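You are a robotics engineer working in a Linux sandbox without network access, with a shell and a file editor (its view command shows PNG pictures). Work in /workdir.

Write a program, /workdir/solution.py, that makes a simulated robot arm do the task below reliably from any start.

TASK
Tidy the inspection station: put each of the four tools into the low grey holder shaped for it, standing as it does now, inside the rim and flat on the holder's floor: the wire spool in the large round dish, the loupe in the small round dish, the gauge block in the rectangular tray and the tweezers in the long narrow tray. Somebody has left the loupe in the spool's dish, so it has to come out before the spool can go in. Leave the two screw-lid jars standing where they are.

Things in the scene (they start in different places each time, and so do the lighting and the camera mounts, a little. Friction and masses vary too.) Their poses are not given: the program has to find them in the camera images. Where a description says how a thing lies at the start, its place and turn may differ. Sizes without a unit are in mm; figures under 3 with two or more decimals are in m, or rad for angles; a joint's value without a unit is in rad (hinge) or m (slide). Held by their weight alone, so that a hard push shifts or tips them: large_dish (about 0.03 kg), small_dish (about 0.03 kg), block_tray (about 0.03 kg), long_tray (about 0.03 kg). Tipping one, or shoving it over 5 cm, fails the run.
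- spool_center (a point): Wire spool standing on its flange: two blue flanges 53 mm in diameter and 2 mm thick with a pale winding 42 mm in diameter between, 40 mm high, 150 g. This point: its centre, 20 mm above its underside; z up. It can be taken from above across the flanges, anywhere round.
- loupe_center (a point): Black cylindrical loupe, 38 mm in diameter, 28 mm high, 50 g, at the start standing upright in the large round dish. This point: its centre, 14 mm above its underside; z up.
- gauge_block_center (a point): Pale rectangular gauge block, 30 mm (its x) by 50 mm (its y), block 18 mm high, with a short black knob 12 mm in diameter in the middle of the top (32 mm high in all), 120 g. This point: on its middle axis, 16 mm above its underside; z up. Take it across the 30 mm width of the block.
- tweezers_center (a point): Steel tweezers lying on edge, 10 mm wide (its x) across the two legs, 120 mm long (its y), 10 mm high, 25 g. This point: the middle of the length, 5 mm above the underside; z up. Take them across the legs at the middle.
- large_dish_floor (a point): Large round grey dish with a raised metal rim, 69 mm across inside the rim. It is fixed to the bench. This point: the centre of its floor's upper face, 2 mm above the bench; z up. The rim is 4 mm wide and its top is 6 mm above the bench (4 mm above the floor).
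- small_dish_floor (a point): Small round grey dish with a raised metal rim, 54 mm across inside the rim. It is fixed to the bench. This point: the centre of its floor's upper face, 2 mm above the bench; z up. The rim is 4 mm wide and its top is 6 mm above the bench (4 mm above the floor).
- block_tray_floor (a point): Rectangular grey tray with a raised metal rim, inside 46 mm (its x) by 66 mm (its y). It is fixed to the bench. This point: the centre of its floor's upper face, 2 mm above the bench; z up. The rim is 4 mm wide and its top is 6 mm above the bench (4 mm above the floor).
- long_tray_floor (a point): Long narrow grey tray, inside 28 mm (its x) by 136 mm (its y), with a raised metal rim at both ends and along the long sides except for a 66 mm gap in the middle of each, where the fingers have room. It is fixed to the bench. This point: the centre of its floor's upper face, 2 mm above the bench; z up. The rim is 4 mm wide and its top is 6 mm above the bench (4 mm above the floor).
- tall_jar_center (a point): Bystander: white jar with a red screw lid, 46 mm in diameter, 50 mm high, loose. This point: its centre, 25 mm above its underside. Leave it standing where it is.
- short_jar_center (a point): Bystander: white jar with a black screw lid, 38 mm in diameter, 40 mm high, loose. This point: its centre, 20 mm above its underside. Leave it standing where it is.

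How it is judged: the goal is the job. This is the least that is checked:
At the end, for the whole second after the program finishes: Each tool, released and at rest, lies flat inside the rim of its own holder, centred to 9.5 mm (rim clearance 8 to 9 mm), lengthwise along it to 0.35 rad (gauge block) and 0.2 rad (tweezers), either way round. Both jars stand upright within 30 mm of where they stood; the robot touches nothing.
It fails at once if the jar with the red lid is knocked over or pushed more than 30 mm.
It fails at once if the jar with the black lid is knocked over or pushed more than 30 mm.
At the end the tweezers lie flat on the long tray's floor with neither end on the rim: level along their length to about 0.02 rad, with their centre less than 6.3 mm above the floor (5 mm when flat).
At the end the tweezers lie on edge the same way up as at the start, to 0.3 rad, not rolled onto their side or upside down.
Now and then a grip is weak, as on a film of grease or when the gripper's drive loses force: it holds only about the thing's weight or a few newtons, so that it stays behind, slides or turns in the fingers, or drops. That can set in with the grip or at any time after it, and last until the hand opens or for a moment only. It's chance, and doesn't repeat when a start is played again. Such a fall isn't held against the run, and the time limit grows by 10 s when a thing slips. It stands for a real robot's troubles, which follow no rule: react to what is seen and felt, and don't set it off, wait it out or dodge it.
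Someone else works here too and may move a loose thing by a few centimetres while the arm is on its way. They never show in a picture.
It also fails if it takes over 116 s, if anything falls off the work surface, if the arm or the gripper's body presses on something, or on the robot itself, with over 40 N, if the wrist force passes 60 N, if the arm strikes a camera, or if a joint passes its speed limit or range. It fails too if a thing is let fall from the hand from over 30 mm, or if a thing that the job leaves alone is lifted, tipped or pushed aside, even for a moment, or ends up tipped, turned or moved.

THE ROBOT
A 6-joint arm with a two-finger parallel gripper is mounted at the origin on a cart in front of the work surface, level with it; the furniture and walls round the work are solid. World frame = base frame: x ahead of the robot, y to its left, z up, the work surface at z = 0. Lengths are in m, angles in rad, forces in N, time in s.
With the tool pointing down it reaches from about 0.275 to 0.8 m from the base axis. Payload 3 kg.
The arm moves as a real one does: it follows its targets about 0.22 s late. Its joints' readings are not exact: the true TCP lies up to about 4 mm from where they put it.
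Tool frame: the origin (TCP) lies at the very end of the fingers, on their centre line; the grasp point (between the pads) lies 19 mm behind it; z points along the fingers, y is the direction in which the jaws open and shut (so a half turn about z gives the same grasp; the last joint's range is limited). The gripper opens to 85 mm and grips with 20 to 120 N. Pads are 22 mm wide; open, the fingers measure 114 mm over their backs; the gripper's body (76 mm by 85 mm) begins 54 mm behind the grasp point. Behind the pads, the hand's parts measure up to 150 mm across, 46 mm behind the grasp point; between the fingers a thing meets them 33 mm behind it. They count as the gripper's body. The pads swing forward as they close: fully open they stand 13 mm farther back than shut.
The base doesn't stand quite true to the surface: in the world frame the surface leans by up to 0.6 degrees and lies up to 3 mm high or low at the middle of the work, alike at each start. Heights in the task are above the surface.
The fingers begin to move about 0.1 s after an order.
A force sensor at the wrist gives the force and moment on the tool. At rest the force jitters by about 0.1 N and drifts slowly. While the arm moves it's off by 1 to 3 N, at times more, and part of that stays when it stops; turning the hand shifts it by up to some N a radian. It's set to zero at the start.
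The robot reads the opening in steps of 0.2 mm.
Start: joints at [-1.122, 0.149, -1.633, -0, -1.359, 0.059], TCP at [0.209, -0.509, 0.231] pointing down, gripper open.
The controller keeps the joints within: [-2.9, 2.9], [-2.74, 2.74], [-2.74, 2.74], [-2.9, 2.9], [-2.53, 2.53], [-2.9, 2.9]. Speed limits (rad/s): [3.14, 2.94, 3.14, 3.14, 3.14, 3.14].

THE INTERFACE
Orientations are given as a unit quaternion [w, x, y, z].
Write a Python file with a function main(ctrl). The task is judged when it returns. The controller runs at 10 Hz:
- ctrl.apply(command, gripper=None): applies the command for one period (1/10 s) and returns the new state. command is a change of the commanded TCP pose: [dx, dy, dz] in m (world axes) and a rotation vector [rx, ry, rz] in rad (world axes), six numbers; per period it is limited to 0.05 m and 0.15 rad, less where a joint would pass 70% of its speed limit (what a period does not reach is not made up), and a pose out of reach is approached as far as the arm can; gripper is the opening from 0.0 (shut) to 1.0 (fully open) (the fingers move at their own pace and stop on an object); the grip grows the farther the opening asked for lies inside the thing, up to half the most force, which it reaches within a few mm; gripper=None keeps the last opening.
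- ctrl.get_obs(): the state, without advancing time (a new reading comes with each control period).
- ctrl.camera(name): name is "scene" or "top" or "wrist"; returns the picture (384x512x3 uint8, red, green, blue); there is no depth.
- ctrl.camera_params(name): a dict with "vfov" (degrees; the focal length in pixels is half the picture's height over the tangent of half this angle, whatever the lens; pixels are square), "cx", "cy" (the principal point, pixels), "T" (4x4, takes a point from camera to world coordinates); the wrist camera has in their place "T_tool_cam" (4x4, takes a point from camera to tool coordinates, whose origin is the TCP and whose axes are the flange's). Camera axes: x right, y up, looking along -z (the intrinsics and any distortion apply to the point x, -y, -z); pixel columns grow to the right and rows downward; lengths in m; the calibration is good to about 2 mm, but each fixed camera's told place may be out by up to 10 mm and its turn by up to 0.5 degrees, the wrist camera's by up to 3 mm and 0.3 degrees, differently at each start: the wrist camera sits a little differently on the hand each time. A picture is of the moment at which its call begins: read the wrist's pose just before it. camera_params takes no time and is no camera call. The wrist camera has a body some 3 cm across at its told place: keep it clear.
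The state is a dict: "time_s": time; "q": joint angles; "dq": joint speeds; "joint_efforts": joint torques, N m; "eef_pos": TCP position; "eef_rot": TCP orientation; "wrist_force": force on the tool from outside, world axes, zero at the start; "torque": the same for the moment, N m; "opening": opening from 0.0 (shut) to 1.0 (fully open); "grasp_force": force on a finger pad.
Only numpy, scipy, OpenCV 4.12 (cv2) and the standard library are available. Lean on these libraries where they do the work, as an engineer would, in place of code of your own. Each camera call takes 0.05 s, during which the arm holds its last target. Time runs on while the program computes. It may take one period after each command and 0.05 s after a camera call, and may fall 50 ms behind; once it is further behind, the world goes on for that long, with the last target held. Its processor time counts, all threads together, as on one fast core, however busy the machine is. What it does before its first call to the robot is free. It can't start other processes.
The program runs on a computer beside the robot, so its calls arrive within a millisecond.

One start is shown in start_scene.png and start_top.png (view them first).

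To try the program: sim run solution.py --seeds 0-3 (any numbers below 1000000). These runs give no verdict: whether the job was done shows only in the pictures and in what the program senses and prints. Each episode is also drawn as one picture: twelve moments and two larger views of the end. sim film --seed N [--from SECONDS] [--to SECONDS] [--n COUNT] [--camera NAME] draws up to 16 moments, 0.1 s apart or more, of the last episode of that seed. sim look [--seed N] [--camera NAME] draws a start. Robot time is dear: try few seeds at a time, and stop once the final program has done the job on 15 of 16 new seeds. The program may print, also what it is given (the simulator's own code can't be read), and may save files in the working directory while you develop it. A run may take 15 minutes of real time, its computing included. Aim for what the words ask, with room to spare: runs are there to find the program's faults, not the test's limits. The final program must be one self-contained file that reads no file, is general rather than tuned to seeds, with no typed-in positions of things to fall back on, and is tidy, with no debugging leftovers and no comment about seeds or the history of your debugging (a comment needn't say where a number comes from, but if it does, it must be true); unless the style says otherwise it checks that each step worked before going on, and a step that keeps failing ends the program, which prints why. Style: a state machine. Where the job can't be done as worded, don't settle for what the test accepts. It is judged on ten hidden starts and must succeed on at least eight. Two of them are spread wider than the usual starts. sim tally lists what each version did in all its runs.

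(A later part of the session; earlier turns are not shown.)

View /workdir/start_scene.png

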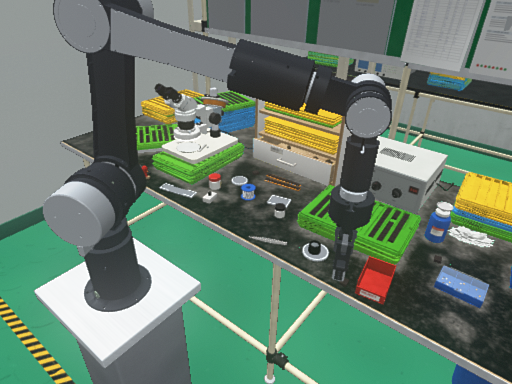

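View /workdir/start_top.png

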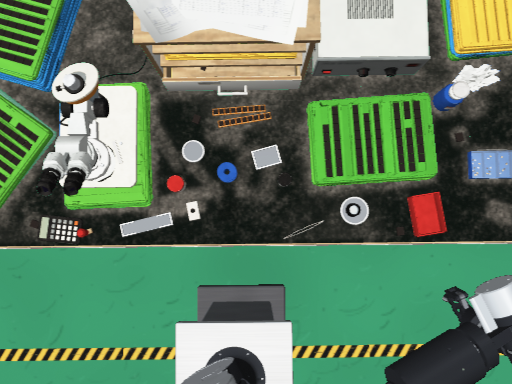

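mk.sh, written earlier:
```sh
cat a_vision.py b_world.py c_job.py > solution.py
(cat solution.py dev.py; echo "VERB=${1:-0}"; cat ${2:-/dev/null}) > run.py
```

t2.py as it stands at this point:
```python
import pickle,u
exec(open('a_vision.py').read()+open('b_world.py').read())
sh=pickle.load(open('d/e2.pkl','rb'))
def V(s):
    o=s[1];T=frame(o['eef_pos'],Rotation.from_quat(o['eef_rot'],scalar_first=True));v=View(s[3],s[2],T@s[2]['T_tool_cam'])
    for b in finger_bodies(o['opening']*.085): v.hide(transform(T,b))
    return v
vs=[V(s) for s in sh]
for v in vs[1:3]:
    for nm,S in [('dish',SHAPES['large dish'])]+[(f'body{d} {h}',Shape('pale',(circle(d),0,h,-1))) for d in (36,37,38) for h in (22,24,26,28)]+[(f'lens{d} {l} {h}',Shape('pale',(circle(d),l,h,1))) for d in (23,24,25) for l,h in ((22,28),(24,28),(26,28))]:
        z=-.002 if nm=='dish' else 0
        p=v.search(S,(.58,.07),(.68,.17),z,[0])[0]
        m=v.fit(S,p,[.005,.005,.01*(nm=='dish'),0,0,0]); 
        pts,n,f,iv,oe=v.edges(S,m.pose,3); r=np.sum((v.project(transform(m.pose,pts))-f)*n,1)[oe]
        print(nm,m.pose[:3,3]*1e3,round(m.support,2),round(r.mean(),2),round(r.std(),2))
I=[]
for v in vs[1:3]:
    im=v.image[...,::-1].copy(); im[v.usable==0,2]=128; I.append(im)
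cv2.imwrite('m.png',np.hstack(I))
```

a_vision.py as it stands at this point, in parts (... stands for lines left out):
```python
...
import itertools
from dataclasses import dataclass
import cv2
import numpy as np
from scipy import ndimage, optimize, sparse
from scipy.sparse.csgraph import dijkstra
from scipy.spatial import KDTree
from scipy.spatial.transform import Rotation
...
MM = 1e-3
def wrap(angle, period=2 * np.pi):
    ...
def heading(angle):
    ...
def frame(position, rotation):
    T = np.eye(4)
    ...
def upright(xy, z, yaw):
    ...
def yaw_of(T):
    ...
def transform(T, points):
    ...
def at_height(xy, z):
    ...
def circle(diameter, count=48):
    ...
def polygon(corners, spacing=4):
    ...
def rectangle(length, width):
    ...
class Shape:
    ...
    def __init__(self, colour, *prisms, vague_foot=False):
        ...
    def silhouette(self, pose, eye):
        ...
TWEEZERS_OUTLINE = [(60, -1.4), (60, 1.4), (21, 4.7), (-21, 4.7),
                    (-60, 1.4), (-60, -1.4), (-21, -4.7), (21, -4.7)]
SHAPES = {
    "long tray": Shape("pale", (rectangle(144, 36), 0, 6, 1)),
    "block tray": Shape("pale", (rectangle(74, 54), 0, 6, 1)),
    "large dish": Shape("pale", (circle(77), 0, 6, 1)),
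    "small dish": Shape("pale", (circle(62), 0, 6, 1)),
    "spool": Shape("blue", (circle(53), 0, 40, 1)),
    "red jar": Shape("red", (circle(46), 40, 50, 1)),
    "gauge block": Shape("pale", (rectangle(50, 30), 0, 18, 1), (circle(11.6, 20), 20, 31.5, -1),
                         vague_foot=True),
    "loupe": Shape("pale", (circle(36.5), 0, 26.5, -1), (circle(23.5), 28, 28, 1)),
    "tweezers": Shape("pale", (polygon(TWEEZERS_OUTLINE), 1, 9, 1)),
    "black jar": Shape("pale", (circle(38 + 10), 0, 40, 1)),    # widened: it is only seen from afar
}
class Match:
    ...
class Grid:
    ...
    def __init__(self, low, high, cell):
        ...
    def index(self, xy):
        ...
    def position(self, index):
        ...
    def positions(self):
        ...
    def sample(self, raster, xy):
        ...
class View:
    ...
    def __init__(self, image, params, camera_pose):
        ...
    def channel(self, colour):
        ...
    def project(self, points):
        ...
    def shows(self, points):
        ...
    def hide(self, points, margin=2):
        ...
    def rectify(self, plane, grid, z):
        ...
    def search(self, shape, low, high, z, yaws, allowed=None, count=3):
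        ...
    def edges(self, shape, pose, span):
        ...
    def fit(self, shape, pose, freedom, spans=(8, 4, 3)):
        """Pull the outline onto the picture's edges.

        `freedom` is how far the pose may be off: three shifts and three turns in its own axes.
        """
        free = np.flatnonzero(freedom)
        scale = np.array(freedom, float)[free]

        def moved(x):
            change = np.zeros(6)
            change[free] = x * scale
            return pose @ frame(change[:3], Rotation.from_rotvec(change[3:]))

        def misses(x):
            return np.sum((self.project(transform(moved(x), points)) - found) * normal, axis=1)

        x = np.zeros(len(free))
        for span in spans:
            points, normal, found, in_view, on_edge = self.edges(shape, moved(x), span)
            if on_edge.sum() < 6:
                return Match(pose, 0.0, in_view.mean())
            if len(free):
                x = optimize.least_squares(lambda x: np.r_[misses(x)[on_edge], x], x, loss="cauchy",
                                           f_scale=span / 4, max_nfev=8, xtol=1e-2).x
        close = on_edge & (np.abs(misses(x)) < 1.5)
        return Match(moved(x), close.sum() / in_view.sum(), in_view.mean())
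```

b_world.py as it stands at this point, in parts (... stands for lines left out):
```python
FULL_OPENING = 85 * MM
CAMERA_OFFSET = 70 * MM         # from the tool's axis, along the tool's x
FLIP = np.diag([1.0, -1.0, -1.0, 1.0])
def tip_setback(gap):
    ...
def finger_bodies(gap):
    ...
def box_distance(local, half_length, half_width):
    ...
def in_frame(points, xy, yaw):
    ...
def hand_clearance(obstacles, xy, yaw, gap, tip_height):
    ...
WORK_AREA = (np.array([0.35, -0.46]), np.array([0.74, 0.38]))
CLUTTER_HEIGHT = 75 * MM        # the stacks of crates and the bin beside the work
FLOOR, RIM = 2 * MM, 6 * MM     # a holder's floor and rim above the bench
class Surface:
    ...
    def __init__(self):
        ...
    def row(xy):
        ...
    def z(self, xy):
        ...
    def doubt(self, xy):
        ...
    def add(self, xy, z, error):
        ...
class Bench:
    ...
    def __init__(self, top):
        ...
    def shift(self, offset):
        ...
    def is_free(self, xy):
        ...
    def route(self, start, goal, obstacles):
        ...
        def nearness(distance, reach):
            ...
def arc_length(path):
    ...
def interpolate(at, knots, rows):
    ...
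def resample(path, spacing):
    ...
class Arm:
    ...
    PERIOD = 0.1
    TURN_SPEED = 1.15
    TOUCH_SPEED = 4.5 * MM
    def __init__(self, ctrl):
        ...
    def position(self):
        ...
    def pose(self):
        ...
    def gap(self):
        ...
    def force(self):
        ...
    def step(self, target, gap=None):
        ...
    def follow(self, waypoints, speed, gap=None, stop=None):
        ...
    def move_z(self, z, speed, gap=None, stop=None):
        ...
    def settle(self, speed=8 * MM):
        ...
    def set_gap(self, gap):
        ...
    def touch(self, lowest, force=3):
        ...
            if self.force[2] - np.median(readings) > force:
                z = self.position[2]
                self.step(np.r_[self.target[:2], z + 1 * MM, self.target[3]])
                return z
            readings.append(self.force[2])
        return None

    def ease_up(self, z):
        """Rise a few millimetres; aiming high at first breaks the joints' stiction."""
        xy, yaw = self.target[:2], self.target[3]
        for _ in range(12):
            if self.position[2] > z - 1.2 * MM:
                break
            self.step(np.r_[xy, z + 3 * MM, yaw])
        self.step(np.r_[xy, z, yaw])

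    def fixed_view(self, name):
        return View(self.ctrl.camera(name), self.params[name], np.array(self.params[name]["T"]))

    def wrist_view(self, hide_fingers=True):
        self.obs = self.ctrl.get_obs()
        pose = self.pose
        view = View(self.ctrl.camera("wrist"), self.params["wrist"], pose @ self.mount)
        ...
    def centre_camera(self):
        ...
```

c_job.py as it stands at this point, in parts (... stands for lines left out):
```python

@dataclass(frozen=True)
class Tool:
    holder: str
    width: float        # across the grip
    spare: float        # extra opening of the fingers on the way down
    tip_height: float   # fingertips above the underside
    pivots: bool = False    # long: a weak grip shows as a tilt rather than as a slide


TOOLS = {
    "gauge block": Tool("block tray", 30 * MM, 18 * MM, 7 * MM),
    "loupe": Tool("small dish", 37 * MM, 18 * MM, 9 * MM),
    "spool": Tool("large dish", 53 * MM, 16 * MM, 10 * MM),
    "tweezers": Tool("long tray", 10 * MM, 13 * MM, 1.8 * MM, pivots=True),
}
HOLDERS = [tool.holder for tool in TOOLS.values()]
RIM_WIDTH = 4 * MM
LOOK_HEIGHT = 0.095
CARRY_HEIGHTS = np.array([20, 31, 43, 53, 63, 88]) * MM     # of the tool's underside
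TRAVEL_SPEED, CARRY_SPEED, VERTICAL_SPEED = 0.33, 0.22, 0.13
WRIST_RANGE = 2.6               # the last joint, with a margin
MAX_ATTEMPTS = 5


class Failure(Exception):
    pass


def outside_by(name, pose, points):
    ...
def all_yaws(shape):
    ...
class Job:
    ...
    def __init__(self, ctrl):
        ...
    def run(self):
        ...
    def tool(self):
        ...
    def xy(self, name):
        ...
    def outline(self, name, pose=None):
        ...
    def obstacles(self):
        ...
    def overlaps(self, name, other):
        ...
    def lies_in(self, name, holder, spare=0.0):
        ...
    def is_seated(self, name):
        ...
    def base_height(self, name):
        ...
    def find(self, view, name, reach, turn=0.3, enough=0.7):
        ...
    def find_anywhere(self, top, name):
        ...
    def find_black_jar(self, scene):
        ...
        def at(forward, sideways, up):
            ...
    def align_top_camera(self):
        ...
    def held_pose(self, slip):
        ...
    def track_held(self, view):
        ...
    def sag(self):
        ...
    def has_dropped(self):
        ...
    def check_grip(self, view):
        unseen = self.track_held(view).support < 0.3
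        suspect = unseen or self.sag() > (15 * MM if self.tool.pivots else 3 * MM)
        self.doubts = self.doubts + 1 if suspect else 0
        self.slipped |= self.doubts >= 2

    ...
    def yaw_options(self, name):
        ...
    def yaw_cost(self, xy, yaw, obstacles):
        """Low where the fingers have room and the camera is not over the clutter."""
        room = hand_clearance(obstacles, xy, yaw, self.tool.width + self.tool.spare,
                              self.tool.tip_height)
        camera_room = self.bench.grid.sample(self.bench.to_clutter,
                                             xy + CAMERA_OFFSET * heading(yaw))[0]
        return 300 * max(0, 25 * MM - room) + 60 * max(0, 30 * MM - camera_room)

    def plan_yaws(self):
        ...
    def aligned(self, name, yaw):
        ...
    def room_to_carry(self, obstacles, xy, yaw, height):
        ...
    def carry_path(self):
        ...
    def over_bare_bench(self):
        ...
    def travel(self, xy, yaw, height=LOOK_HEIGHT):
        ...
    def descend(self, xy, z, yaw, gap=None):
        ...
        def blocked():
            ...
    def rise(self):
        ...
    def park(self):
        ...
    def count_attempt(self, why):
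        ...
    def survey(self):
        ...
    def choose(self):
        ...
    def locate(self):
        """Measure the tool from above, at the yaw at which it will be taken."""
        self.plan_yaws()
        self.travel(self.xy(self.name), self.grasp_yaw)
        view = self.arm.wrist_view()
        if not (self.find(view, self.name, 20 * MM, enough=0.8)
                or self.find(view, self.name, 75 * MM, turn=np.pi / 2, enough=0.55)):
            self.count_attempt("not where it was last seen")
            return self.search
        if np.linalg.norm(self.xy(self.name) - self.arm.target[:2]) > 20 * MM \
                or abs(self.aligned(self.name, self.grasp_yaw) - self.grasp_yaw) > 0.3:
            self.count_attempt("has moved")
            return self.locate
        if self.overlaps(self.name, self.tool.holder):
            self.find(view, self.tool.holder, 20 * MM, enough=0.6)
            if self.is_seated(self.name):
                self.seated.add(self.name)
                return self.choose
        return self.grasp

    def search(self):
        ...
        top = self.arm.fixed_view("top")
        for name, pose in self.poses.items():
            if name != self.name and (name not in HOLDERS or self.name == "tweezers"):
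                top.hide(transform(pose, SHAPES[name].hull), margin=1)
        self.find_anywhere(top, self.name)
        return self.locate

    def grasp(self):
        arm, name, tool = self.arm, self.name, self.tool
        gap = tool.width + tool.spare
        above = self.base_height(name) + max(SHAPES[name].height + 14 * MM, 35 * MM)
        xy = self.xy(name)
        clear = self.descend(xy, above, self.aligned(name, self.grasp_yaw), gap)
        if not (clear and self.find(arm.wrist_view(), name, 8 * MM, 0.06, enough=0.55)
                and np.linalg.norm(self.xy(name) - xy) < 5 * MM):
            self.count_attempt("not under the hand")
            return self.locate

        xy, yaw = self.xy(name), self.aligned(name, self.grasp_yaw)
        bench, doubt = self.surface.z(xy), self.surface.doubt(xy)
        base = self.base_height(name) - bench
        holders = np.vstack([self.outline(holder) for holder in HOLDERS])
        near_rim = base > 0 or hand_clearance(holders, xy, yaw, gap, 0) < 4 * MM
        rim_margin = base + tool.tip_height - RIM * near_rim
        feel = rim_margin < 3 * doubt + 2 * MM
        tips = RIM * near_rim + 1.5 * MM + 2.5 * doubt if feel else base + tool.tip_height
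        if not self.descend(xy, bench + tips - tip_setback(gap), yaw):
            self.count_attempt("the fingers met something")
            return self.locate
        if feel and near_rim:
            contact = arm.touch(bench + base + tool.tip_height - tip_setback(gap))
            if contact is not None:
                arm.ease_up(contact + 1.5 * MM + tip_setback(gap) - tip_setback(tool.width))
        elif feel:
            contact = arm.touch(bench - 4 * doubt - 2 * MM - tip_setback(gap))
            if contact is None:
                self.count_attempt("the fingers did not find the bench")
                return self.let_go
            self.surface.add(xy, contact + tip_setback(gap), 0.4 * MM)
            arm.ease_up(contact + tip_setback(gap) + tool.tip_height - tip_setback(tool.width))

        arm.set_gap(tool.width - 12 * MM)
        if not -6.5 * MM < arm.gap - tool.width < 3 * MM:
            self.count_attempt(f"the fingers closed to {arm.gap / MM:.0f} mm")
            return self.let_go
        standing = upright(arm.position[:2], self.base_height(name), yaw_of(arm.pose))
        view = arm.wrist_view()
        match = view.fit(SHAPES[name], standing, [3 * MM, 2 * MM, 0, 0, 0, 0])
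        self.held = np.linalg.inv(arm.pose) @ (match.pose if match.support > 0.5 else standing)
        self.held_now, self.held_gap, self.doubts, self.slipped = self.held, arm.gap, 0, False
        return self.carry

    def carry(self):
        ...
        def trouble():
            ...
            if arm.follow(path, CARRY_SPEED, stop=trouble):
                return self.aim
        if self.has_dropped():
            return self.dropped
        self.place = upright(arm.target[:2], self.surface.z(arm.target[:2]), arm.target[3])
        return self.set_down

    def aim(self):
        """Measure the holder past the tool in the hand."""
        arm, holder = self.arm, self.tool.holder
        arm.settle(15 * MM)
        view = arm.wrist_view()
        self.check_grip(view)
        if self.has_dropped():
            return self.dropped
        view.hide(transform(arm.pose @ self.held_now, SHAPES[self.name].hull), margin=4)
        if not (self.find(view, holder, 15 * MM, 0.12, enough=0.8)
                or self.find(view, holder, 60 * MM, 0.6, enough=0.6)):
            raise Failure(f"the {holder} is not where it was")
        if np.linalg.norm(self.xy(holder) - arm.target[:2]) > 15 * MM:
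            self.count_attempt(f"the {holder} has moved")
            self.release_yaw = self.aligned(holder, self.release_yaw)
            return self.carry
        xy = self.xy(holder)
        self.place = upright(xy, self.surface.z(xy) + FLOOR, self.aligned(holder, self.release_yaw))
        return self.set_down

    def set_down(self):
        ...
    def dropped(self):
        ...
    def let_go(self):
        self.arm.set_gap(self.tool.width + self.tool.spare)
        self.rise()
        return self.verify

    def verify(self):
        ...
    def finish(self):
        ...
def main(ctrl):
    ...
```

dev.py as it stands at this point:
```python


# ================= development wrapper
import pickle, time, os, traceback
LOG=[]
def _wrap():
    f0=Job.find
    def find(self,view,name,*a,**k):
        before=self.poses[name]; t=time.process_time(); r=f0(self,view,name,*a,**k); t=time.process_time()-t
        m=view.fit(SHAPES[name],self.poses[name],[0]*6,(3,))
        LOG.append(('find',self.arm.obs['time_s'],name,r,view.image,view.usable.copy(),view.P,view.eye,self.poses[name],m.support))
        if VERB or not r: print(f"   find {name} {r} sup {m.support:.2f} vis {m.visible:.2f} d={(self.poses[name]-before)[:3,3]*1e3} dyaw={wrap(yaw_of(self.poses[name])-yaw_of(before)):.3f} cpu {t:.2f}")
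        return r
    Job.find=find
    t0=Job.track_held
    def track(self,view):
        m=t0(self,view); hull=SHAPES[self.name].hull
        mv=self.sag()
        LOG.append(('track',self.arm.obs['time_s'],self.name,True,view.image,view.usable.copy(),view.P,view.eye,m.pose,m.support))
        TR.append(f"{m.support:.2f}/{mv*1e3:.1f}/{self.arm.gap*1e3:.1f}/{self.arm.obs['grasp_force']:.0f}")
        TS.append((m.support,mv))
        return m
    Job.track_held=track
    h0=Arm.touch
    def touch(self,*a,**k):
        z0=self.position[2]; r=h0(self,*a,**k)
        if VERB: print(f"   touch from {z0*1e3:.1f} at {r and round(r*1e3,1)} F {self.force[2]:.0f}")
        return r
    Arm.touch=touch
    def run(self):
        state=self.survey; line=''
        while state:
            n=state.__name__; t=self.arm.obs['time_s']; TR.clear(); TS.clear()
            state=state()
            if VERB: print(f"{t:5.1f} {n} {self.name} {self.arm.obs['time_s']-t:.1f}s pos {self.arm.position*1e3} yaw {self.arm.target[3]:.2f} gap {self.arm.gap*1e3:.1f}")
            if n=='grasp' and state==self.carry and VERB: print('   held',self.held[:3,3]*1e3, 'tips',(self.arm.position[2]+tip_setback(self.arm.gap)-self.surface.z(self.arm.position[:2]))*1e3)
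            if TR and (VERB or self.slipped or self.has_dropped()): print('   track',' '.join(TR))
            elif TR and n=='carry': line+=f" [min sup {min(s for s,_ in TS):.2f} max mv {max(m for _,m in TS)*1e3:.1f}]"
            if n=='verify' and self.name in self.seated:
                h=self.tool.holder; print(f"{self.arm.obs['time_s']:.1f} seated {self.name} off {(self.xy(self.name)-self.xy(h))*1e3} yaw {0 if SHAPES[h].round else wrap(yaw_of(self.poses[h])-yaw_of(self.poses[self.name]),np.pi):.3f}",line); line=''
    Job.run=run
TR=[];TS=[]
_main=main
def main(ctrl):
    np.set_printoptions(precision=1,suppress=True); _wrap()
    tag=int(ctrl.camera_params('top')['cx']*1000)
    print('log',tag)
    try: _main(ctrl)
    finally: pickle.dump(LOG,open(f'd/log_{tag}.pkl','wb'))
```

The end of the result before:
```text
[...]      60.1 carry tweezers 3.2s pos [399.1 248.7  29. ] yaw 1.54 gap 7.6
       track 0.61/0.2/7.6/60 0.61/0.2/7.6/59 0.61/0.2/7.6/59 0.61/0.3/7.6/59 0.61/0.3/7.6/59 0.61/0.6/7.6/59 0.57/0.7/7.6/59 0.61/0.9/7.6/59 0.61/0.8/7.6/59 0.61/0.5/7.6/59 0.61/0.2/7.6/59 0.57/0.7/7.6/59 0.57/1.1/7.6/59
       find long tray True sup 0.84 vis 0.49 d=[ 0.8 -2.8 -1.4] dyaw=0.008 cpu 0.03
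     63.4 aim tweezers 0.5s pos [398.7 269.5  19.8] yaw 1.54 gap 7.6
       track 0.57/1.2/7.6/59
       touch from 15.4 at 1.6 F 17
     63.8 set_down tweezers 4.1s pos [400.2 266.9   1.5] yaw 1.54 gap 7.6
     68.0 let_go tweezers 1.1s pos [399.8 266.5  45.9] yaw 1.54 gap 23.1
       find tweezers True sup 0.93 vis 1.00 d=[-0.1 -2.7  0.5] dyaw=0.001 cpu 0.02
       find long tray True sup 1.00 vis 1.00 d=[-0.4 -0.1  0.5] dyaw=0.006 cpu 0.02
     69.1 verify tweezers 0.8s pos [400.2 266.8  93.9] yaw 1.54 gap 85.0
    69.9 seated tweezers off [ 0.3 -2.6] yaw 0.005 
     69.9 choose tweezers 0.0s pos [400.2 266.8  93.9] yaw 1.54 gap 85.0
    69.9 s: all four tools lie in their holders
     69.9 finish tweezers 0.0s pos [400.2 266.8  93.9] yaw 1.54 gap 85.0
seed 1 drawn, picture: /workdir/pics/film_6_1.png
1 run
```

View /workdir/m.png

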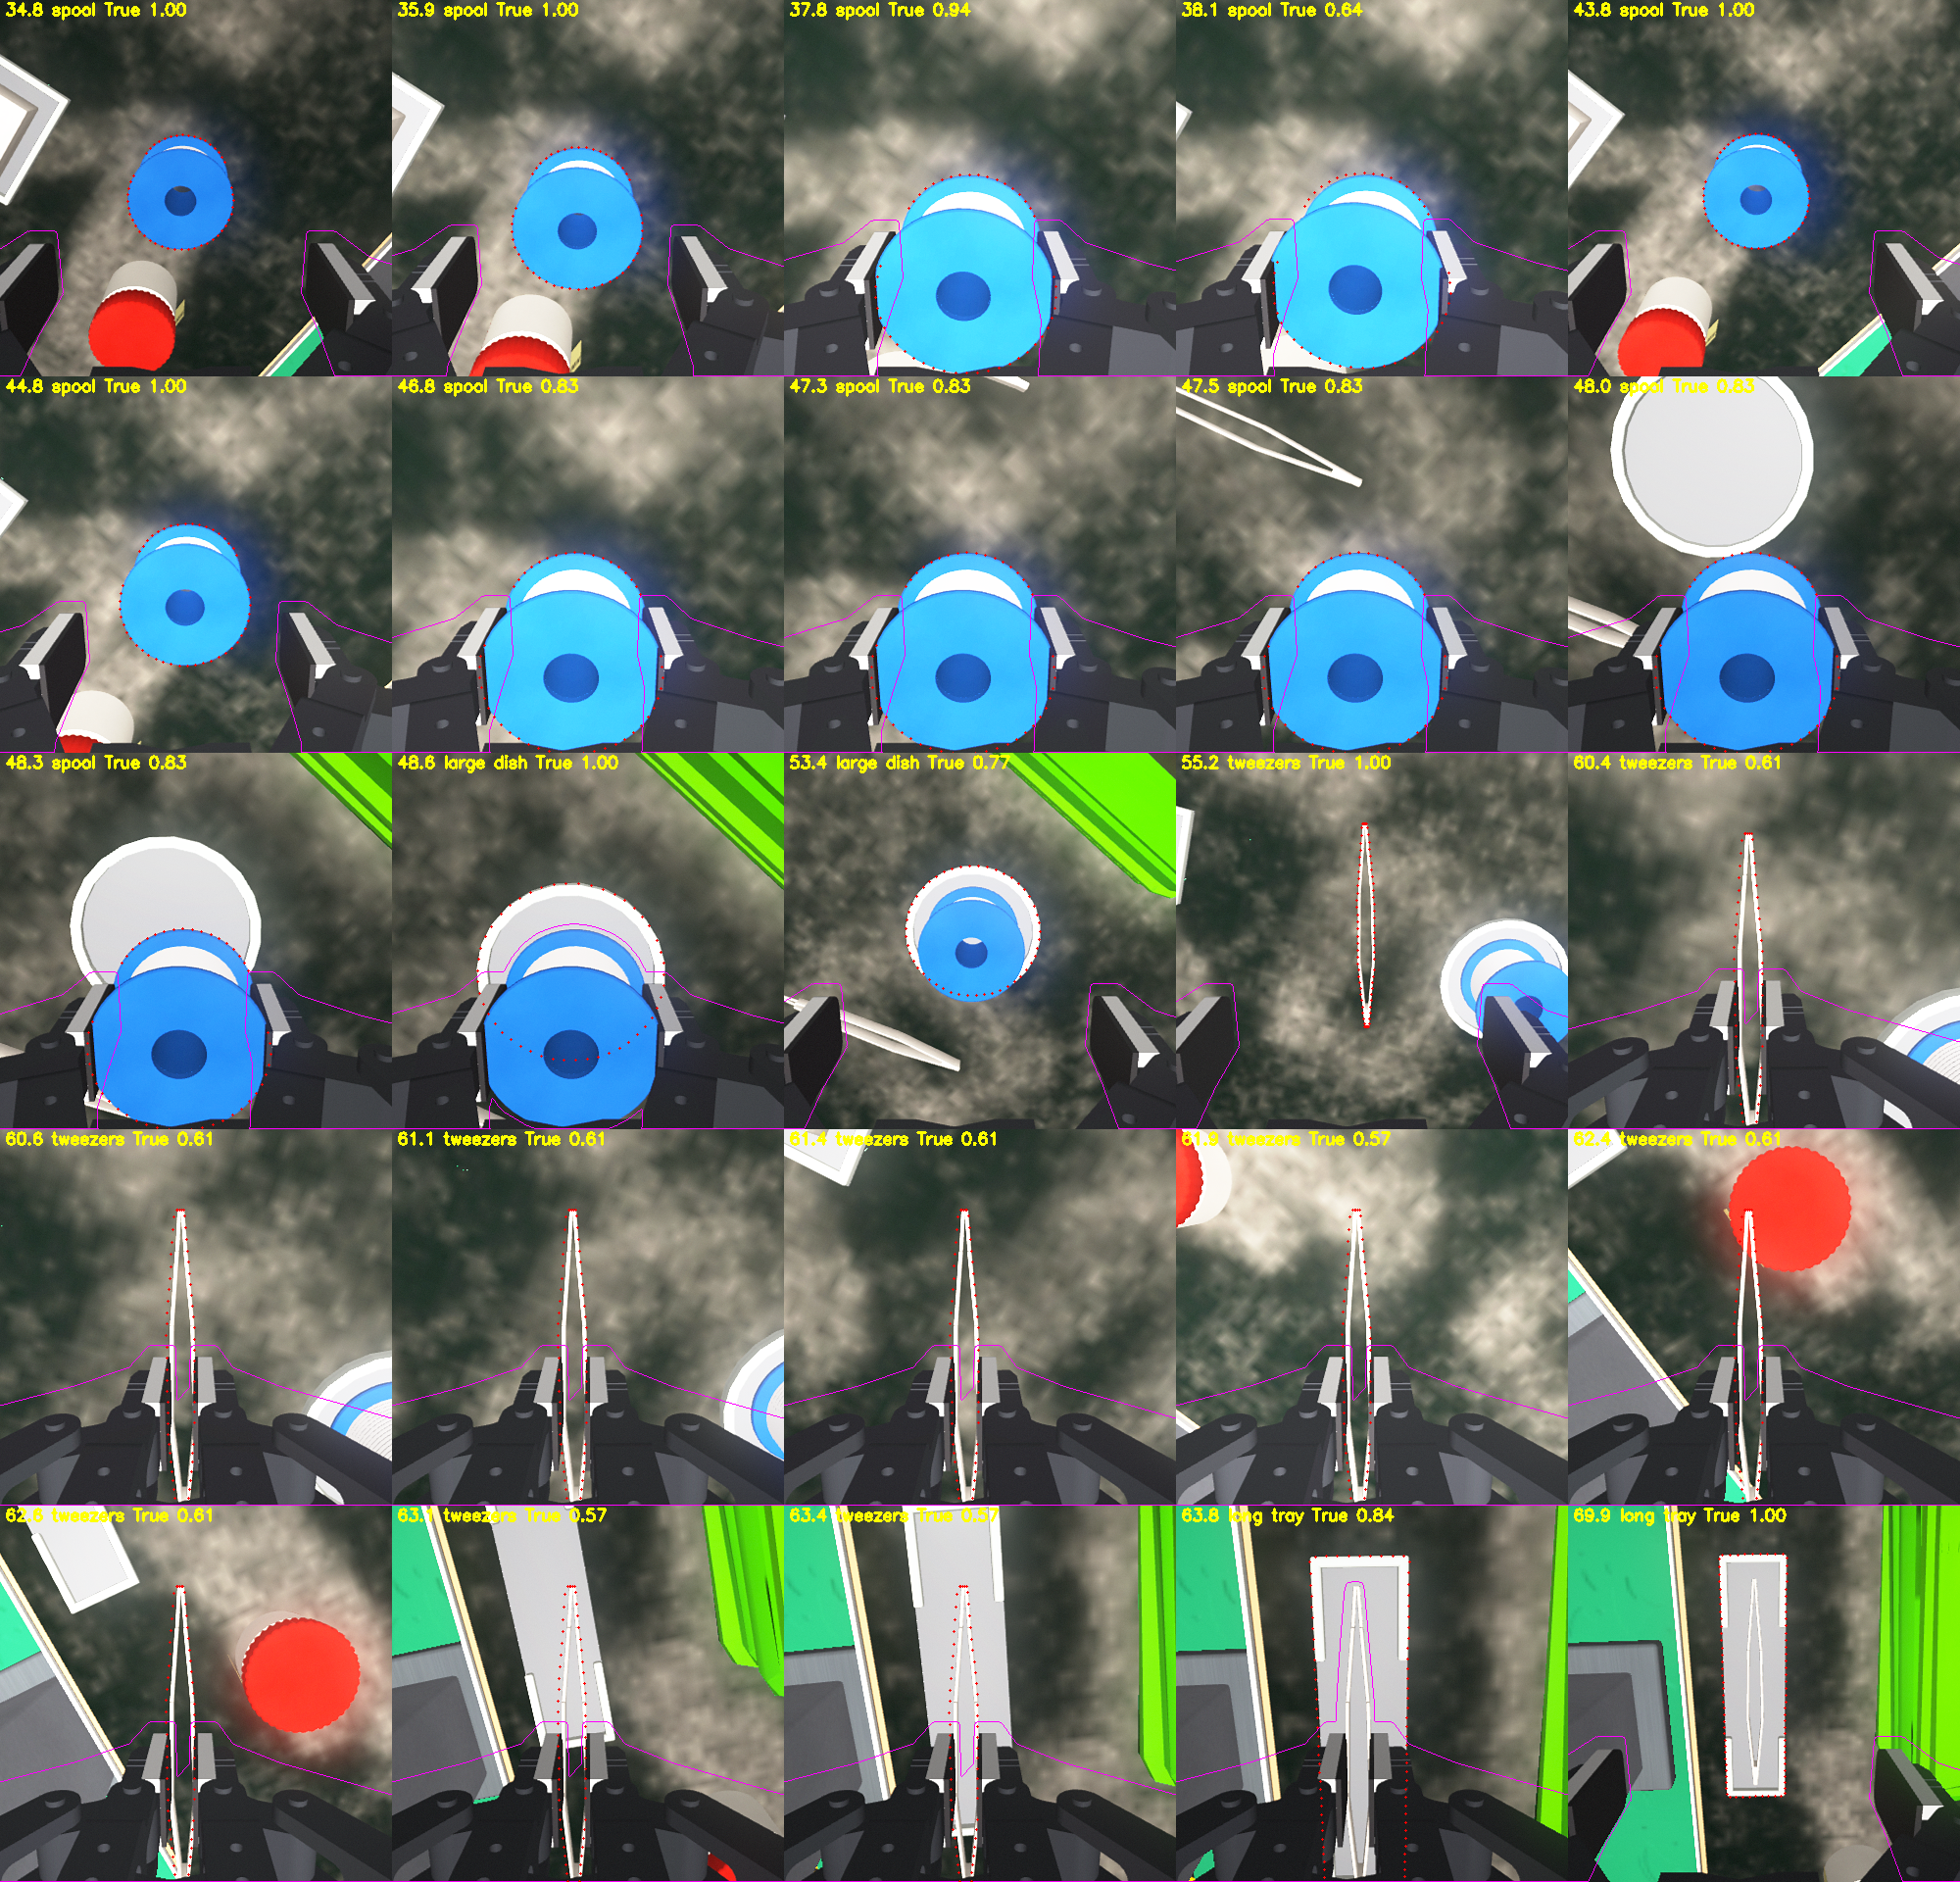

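```bash
cd /workdir; python3 - <<'E'
s=open('a_vision.py').read()
s=s.replace('''        close = on_edge & (np.abs(misses(x)) < 1.5)
''','''        tolerance = max(1.5, 0.8 * MM * self.focal / np.linalg.norm(self.eye - pose[:3, 3]))
        close = on_edge & (np.abs(misses(x)) < tolerance)
''')
open('a_vision.py','w').write(s)

s=open('b_world.py').read()
a=s.index("    def ease_up"); b=s.index("    def fixed_view")
s=s[:a]+'''    def ease_up(self, z):
        """Rise a few millimetres from a contact, aiming high to break the joints' stiction."""
        xy, yaw = self.target[:2], self.target[3]
        for _ in range(25):
            short = z - self.position[2]
            if short < 0.6 * MM:
                break
            self.step(np.r_[xy, z + np.clip(3 * short, 0, 4 * MM), yaw])
        self.step(np.r_[xy, z, yaw])

'''+s[b:]
open('b_world.py','w').write(s)

s=open('c_job.py').read()
a=s.index("    def grasp(self)"); b=s.index("    def aim(self)")
s=s[:a]+'''    def approach(self):
        """Stop just above the tool and make sure that it is still there."""
        name = self.name
        above = self.base_height(name) + max(SHAPES[name].height + 14 * MM, 35 * MM)
        xy = self.xy(name)
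        if (self.descend(xy, above, self.aligned(name, self.grasp_yaw), self.tool.open_gap)
                and self.find(self.arm.wrist_view(), name, 8 * MM, 0.06, enough=0.55)
                and np.linalg.norm(self.xy(name) - xy) < 5 * MM):
            return self.reach
        self.count_attempt("not under the hand")
        return self.locate

    def reach(self):
        """Lower the fingers round the tool, by feel where the bench or a rim may be near."""
        arm, name, tool = self.arm, self.name, self.tool
        xy, yaw = self.xy(name), self.aligned(name, self.grasp_yaw)
        bench, doubt = self.surface.z(xy), self.surface.doubt(xy)
        setback, swing = tip_setback(tool.open_gap), tool.swing
        holders = np.vstack([self.outline(holder) for holder in HOLDERS])
        near_rim = hand_clearance(holders, xy, yaw, tool.open_gap, 0) < 4 * MM
        on_bench = not (near_rim or self.base_height(name) > bench)
        gripping = self.base_height(name) + tool.tip_height + swing - setback
        safe = bench + RIM * (not on_bench) + 2 * MM + 2.5 * doubt - setback
        if not self.descend(xy, max(gripping, safe + swing), yaw):
            self.count_attempt("the fingers met something")
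            return self.locate
        if gripping >= safe + swing:
            return self.grip
        contact = arm.touch(bench - 4 * doubt - 2 * MM - setback if on_bench else gripping)
        if on_bench and contact is None:
            self.count_attempt("the fingers did not find the bench")
            return self.let_go
        if on_bench:
            self.surface.add(xy, contact + setback, 0.4 * MM)
        if contact is not None:
            arm.ease_up(contact + swing + (tool.tip_height if on_bench else 1.5 * MM))
        return self.grip

    def grip(self):
        arm, name, tool = self.arm, self.name, self.tool
        arm.set_gap(tool.width - 12 * MM)
        if not -6.5 * MM < arm.gap - tool.width < 3 * MM:
            self.count_attempt(f"the fingers closed to {arm.gap / MM:.0f} mm")
            return self.let_go
        view = arm.wrist_view()
        standing = upright(arm.position[:2], self.base_height(name), yaw_of(arm.pose))
        match = view.fit(SHAPES[name], standing, [3 * MM, 2 * MM, 0, 0, 0, 0])
        self.held = np.linalg.inv(arm.pose) @ (match.pose if match.support > 0.5 else standing)
        self.held_now, self.held_gap, self.doubts, self.slipped = self.held, arm.gap, 0, False
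        return self.lift

    def lift(self):
        """Raise the tool clear of the rims and see that it came along."""
        arm, xy = self.arm, self.arm.target[:2]
        arm.move_z(self.surface.z(xy) + CARRY_HEIGHTS[0] + self.held[2, 3], VERTICAL_SPEED)
        arm.settle(40 * MM)
        for _ in range(2):
            self.check_grip(arm.wrist_view())
        if self.has_dropped():
            return self.dropped
        if self.slipped:
            self.place = upright(xy, self.base_height(self.name), arm.target[3])
            return self.set_down
        return self.carry

    def carry(self):
        """Watch the tool on the way; if it slips, put it down at the first bare place."""
        arm, ticks = self.arm, itertools.count()

        def trouble():
            if next(ticks) % 2:
                self.check_grip(arm.wrist_view())
            return self.has_dropped() or self.slipped and self.over_bare_bench()

        path = self.carry_path()
        if path[0, 2] > arm.target[2] + 5 * MM:
            arm.move_z(path[0, 2], VERTICAL_SPEED)
        if arm.follow(path, CARRY_SPEED, stop=trouble):
            return self.aim
        if self.has_dropped():
            return self.dropped
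        self.place = upright(arm.target[:2], self.surface.z(arm.target[:2]), arm.target[3])
        return self.set_down

'''+s[b:]
s=s.replace("        return self.grasp\n","        return self.approach\n")
s=s.replace('''as a slide

''','''as a slide

    @property
    def open_gap(self):
        return self.width + self.spare

    @property
    def swing(self):
        """How far the fingertips come forward as they close on it."""
        return tip_setback(self.open_gap) - tip_setback(self.width - 3 * MM)

''')
s=s.replace("self.tool.width + self.tool.spare","self.tool.open_gap")
s=s.replace('''        suspect = unseen or self.sag() > (15 * MM if self.tool.pivots else 3 * MM)
''','''        weak = self.arm.obs["grasp_force"] < 20
        suspect = unseen or weak or self.sag() > (15 * MM if self.tool.pivots else 3 * MM)
''')
s=s.replace('''            raise Failure(f"the {holder} is not where it was")
''','''            self.count_attempt(f"the {holder} is not in sight")
            hidden = upright(-40 * MM * heading(arm.target[3]), 0, 0) @ self.poses[holder]
            if self.bench.is_free(hidden[:2, 3]).all():
                self.poses[holder] = hidden
            return self.carry
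''')
s=s.replace("MAX_ATTEMPTS = 5","MAX_ATTEMPTS = 6")
open('c_job.py','w').write(s)

s=open('dev.py').read()
s=s.replace("n=='grasp' and state==self.carry and VERB","n=='grip' and state==self.lift").replace("print('   held',self.held[:3,3]*1e3, 'tips',(self.arm.position[2]+tip_setback(self.arm.gap)-self.surface.z(self.arm.position[:2]))*1e3)","line+=f' held {self.held[:3,3]*1e3} tips {(self.arm.position[2]+tip_setback(self.arm.gap)-self.base_height(self.name))*1e3:.1f}'")
s=s.replace("    def run(self):","""    s0=Arm.step
    def step(self,*a,**k):
        s0(self,*a,**k); FM.append(np.linalg.norm(self.force)); ZS.append(self.position[2]*1e3)
    Arm.step=step
    e0=Arm.ease_up
    def ease(self,z):
        n=len(ZS); e0(self,z)
        if VERB: print('   ease',round(z*1e3,1),np.array(ZS[n:]),np.array(FM[n:]))
    Arm.ease_up=ease
    def run(self):""").replace("TR.clear();","TR.clear(); FM.clear();").replace("TR=[];","TR=[];FM=[];ZS=[];")
s=s.replace("            if TR and (VERB","            if FM and max(FM)>18: line+=f' F({n})={max(FM):.0f}'\n            if TR and (VERB")
s=s.replace("int(ctrl.camera_params('top')['cx']*1000)","int(ctrl.camera_params('top')['T'][0][3]*1e6)")
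open('dev.py','w').write(s)
E
sh mk.sh 1; sim run run.py --seeds 2 | tee o.txt | grep -v '^ *find'; sh mk.sh 0; sim run run.py --seeds 3-5
```

```text
seed 2: stopped at 66.18 s: the arm or the gripper's body pressed on something with over 40 N (gripper body on pigeonhole_c5) (66.18 s, 1.97 s of it while the program computed)
  peaks (forces smoothed over 0.04 s; joint_speed as a share of its limit): {'wrist_N': 57.94, 'joint_speed': 0.35}; upsets: ['spool was moved 19 mm at 4.8 s']
  printed:
    log 396667
      0.0 survey None 4.0s pos [521.1 -23.1 280.6] yaw 0.00 gap 85.0
      4.0 choose gauge block 0.0s pos [521.1 -23.1 280.6] yaw 0.00 gap 85.0
      4.0 locate gauge block 1.4s pos [429.9 -27.5  96.8] yaw 0.47 gap 85.0
      5.3 approach gauge block 1.0s pos [429.2 -29.2  46.7] yaw 0.47 gap 48.0
       touch from 13.0 at -4.7 F 18
       ease 4.8 [-4.7 -3.4  0.8  4.6  6.4] []
      6.4 reach gauge block 5.7s pos [427.5 -28.6   6.4] yaw 0.47 gap 48.0
     12.0 grip gauge block 0.4s pos [428.1 -28.6   6.8] yaw 0.47 gap 27.9
     12.4 lift gauge block 0.8s pos [429.4 -28.6  26.6] yaw 0.47 gap 27.9
       track 1.00/0.2/27.9/59 1.00/0.2/27.9/59
     13.2 carry gauge block 2.5s pos [406.9 221.5  37.1] yaw 1.15 gap 27.9
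       track 1.00/0.2/27.9/59 1.00/0.2/27.9/59 1.00/0.2/27.9/59 1.00/0.2/27.9/59 1.00/0.2/27.9/59 1.00/0.2/27.9/59 1.00/0.2/27.9/59 1.00/0.2/27.9/59 1.00/0.2/27.9/59 1.00/0.2/27.9/59
     15.7 aim gauge block 0.5s pos [404.9 242.9  38.4] yaw 1.15 gap 27.9
       track 1.00/0.2/27.9/59
       touch from 18.0 at 9.8 F 11
     16.2 set_down gauge block 3.1s pos [404.2 238.5   9.8] yaw 1.15 gap 27.9
     19.3 let_go gauge block 1.0s pos [403.  237.7  44.4] yaw 1.15 gap 48.0
     20.3 verify gauge block 0.8s pos [404.  238.4  93.6] yaw 1.15 gap 85.0
    21.1 seated gauge block off [-0.4 -1.1] yaw -0.000  F(reach)=18 held [0.9 0.1 8.7] tips 9.1
     21.1 choose loupe 0.0s pos [404.  238.4  93.6] yaw 1.15 gap 85.0
     21.1 locate loupe 1.4s pos [540.3 106.4  94.8] yaw 1.09 gap 85.0
     22.6 approach loupe 1.1s pos [542.6 106.4  43.9] yaw 1.09 gap 55.0
     23.6 reach loupe 0.9s pos [542.6 106.4   9.8] yaw 1.09 gap 55.0
     24.6 grip loupe 0.4s pos [542.9 106.3   9.7] yaw 1.09 gap 33.9
     25.0 lift loupe 0.8s pos [540.4 105.6  25.5] yaw 1.09 gap 33.7
       track 0.66/0.2/33.7/60 0.66/0.2/33.7/60
     25.8 carry loupe 3.2s pos [ 419.9 -361.7   27.4] yaw 1.06 gap 33.7
       track 0.65/0.3/33.7/60 0.62/0.3/33.7/60 0.59/0.1/33.7/60 0.66/0.2/33.7/60 0.67/0.2/33.7/60 0.63/0.3/33.7/60 0.65/0.2/33.7/60 0.63/0.4/33.7/60 0.65/0.1/33.7/60 0.66/0.2/33.7/60 0.66/0.2/33.7/60 0.67/0.2/33.7/60 0.68/0.2/33.7/60
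     29.0 aim loupe 0.4s pos [ 419.6 -382.6   26.6] yaw 1.06 gap 33.7
       track 0.61/0.5/33.7/60
       touch from 16.8 at 8.2 F 7
     29.4 set_down loupe 3.1s pos [ 423.6 -383.1    8.2] yaw 1.06 gap 33.7
     32.5 let_go loupe 1.0s pos [ 422.3 -382.    42.2] yaw 1.06 gap 55.0
     33.5 verify loupe 0.8s pos [ 423.3 -383.4   91.8] yaw 1.06 gap 85.0
    34.3 seated loupe off [ 0.1 -0.1] yaw 0.000  held [0.4 0.  9.2] tips 10.0 F(grip)=26 F(lift)=26
     34.3 choose spool 0.0s pos [ 423.3 -383.4   91.8] yaw 1.06 gap 85.0
     34.3 locate spool 2.1s pos [436.1  53.8  94.9] yaw 1.03 gap 85.0
     36.5 approach spool 1.0s pos [452.6  44.6  53.2] yaw 1.03 gap 69.0
     37.5 reach spool 1.1s pos [453.5  44.7   6.6] yaw 1.03 gap 69.0
     38.6 grip spool 0.4s pos [453.5  45.    6.2] yaw 1.03 gap 48.5
     39.0 lift spool 0.8s pos [451.4  44.7  24.6] yaw 1.03 gap 48.0
       track 0.70/0.8/48.0/62 0.70/0.8/48.0/62
     39.8 carry spool 0.9s pos [521.1  97.7  28.6] yaw 0.95 gap 48.0
       track 0.67/0.8/48.0/62 0.64/0.8/48.0/62 0.58/0.9/48.0/62
     40.7 aim spool 0.4s pos [533.1 108.4  27.1] yaw 0.95 gap 48.0
       track 0.61/0.9/48.0/62
       touch from 16.5 at 9.0 F 8
     41.1 set_down spool 2.8s pos [534.7 107.    9. ] yaw 0.95 gap 48.0
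     43.8 let_go spool 1.0s pos [533.2 106.6  43.9] yaw 0.95 gap 69.0
     44.8 verify spool 0.8s pos [534.6 106.9  93.5] yaw 0.95 gap 85.0
    45.6 seated spool off [-0.2 -0.9] yaw 0.000  held [0.7 0.  7.9] tips 10.8 F(grip)=35 F(lift)=35
     45.6 choose tweezers 0.0s pos [534.6 106.9  93.5] yaw 0.95 gap 85.0
     45.6 locate tweezers 2.0s pos [ 456.4 -255.2   94. ] yaw 1.49 gap 85.0
     47.6 approach tweezers 1.1s pos [ 461.3 -253.8   33.8] yaw 1.49 gap 23.1
       touch from 2.3 at -2.6 F 10
       ease -0.5 [-2.7 -2.6 -2.7 -2.1 -0.4  1.3] []
     48.7 reach tweezers 2.9s pos [ 460.7 -251.7    1.3] yaw 1.49 gap 23.1
     51.6 grip tweezers 0.4s pos [ 460.9 -251.9    1.7] yaw 1.49 gap 7.2
     52.0 lift tweezers 0.8s pos [ 460.9 -252.2   21.2] yaw 1.49 gap 7.2
       track 1.00/0.1/7.2/60 1.00/0.1/7.2/60
     52.8 carry tweezers 1.4s pos [ 516.4 -119.6   23. ] yaw 1.65 gap 7.2
       track 1.00/0.1/7.2/60 1.00/0.2/7.2/60 1.00/0.2/7.2/60 1.00/0.0/7.2/60 1.00/0.5/7.2/60
     54.2 aim tweezers 0.4s pos [ 527.9 -108.2   22.8] yaw 1.65 gap 7.2
       track 0.93/4.0/7.2/60
       touch from 17.7 at 4.2 F 9
     54.6 set_down tweezers 4.1s pos [ 530.5 -106.6    4.2] yaw 1.64 gap 7.2
     58.7 let_go tweezers 1.1s pos [ 529.7 -106.8   45.5] yaw 1.64 gap 23.1
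     59.8 verify tweezers 0.8s pos [ 530.4 -106.9   92.8] yaw 1.64 gap 85.0
    61.1 s: tweezers: not where it was last seen
     60.6 locate tweezers 0.5s pos [ 531.3 -107.    94.1] yaw 1.64 gap 85.0
     61.1 search tweezers 2.0s pos [ 350.8 -110.1  118.5] yaw 1.64 gap 85.0
    65.4 s: tweezers: has moved
     63.1 locate tweezers 2.3s pos [719.8 -28.3  94.6] yaw 1.73 gap 85.0
seed 2 drawn, picture: /workdir/pics/film_7_2.png
1 run
seed 3: ran (69.18 s, 1.88 s of it while the program computed)
  peaks (forces smoothed over 0.04 s; joint_speed as a share of its limit): {'wrist_N': 34.69, 'joint_speed': 0.41}; upsets: ['spool was moved 25 mm at 14.9 s']
  printed:
    log 411450
    23.5 seated gauge block off [-0.1 -1.3] yaw 0.007  held [-1.1  0.   9. ] tips 9.4 [min sup 1.00 max mv 0.2]
    35.7 seated loupe off [0.  0.2] yaw 0.000  held [-0.2 -0.   9.1] tips 10.0 F(grip)=28 F(lift)=28 [min sup 0.61 max mv 1.7]
    38.0 s: spool: has moved
    48.7 seated spool off [-0.4 -0.6] yaw 0.000  held [ 0.  -0.1  7.9] tips 10.8 F(grip)=35 F(lift)=35 [min sup 1.00 max mv 0.6]
       track 0.59/0.4/7.2/60 0.59/0.8/7.2/60 0.59/0.8/7.2/60 0.55/0.6/7.2/60 0.88/32.1/7.2/60 0.80/32.2/7.2/60
       track 0.72/32.2/7.2/60
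    63.0 s: tweezers: slipped in the fingers
       find tweezers False sup 0.23 vis 1.00 d=[0. 0. 0.] dyaw=0.000 cpu 0.03
       find tweezers False sup 0.27 vis 1.00 d=[0. 0. 0.] dyaw=0.000 cpu 0.04
       find tweezers False sup 0.27 vis 1.00 d=[0. 0. 0.] dyaw=0.000 cpu 0.20
    65.3 s: tweezers: not where it was last seen
    Stopped: the top camera does not see the tweezers standing on the bench.
seed 4: ran (76.93 s, 1.48 s of it while the program computed)
  peaks (forces smoothed over 0.04 s; joint_speed as a share of its limit): {'wrist_N': 29.48, 'joint_speed': 0.28}
  printed:
    log 409578
    21.8 seated gauge block off [-0.6 -2.1] yaw -0.047  held [1.2 0.2 9.1] tips 9.4 [min sup 0.74 max mv 0.3]
    35.9 seated loupe off [-0.1 -0.9] yaw 0.000  held [0.5 0.2 9.2] tips 10.0 F(grip)=21 F(lift)=20 [min sup 0.47 max mv 2.7]
       find spool False sup 0.27 vis 1.00 d=[0. 0. 0.] dyaw=0.000 cpu 0.02
       track 0.74/3.5/48.5/62 0.74/3.5/48.5/62
    45.5 s: spool: slipped in the fingers
       find spool False sup 0.73 vis 1.00 d=[0. 0. 0.] dyaw=0.000 cpu 0.02
       find spool False sup 0.73 vis 1.00 d=[0. 0. 0.] dyaw=0.000 cpu 0.02
    48.8 s: spool: not under the hand
       find spool False sup 0.71 vis 1.00 d=[0. 0. 0.] dyaw=0.000 cpu 0.02
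       track 0.80/3.5/48.7/47 0.80/4.6/50.1/16
    55.8 s: spool: slipped in the fingers
       find spool False sup 0.75 vis 1.00 d=[0. 0. 0.] dyaw=0.000 cpu 0.02
       find spool False sup 0.52 vis 1.00 d=[0. 0. 0.] dyaw=0.000 cpu 0.01
       find spool False sup 0.50 vis 1.00 d=[0. 0. 0.] dyaw=0.000 cpu 0.02
       find spool False sup 0.50 vis 1.00 d=[0. 0. 0.] dyaw=0.000 cpu 0.02
    67.8 s: spool: not where it was last seen
       find spool False sup 0.12 vis 1.00 d=[0. 0. 0.] dyaw=0.000 cpu 0.02
       find spool False sup 0.12 vis 1.00 d=[0. 0. 0.] dyaw=0.000 cpu 0.02
    71.7 s: spool: not where it was last seen
       find spool False sup 0.12 vis 1.00 d=[0. 0. 0.] dyaw=0.000 cpu 0.02
       find spool False sup 0.12 vis 1.00 d=[0. 0. 0.] dyaw=0.000 cpu 0.02
    75.6 s: spool: not where it was last seen
    Stopped: the spool went wrong 6 times, lastly: not where it was last seen.
seed 5: ran (79.87 s, 1.97 s of it while the program computed)
  peaks (forces smoothed over 0.04 s; joint_speed as a share of its limit): {'wrist_N': 34.96, 'joint_speed': 0.37}
  printed:
    log 384236
    20.7 seated gauge block off [-0.8 -1.4] yaw 0.038  held [0.7 0.1 8.7] tips 9.0 [min sup 1.00 max mv 0.3]
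    35.0 seated loupe off [-0.4 -0.3] yaw 0.000  held [0.1 0.2 7.2] tips 8.0 F(grip)=29 F(lift)=28 [min sup 0.53 max mv 2.3]
       track 0.51/18.4/50.8/3 1.00/20.4/50.8/3
    46.2 s: spool: slipped in the fingers
    59.4 seated spool off [ 0.3 -0.2] yaw 0.000  held [-0.7 -0.2  7.9] tips 10.7 F(grip)=36 held [-0.6 -0.1  7.9] tips 10.7 F(grip)=28 F(lift)=28 [min sup 0.69 max mv 1.9]
       find long tray False sup 0.42 vis 0.50 d=[0. 0. 0.] dyaw=0.000 cpu 0.02
       find tweezers False sup 0.06 vis 1.00 d=[0. 0. 0.] dyaw=0.000 cpu 0.02
       find tweezers False sup 0.04 vis 1.00 d=[0. 0. 0.] dyaw=0.000 cpu 0.04
       find tweezers False sup 0.04 vis 1.00 d=[0. 0. 0.] dyaw=0.000 cpu 0.17
    76.5 s: tweezers: not where it was last seen
    Stopped: the top camera does not see the tweezers standing on the bench.
seed 3 drawn, picture: /workdir/pics/film_10_3.png
seed 4 drawn, picture: /workdir/pics/film_10_4.png
seed 5 drawn, picture: /workdir/pics/film_10_5.png
3 run
```

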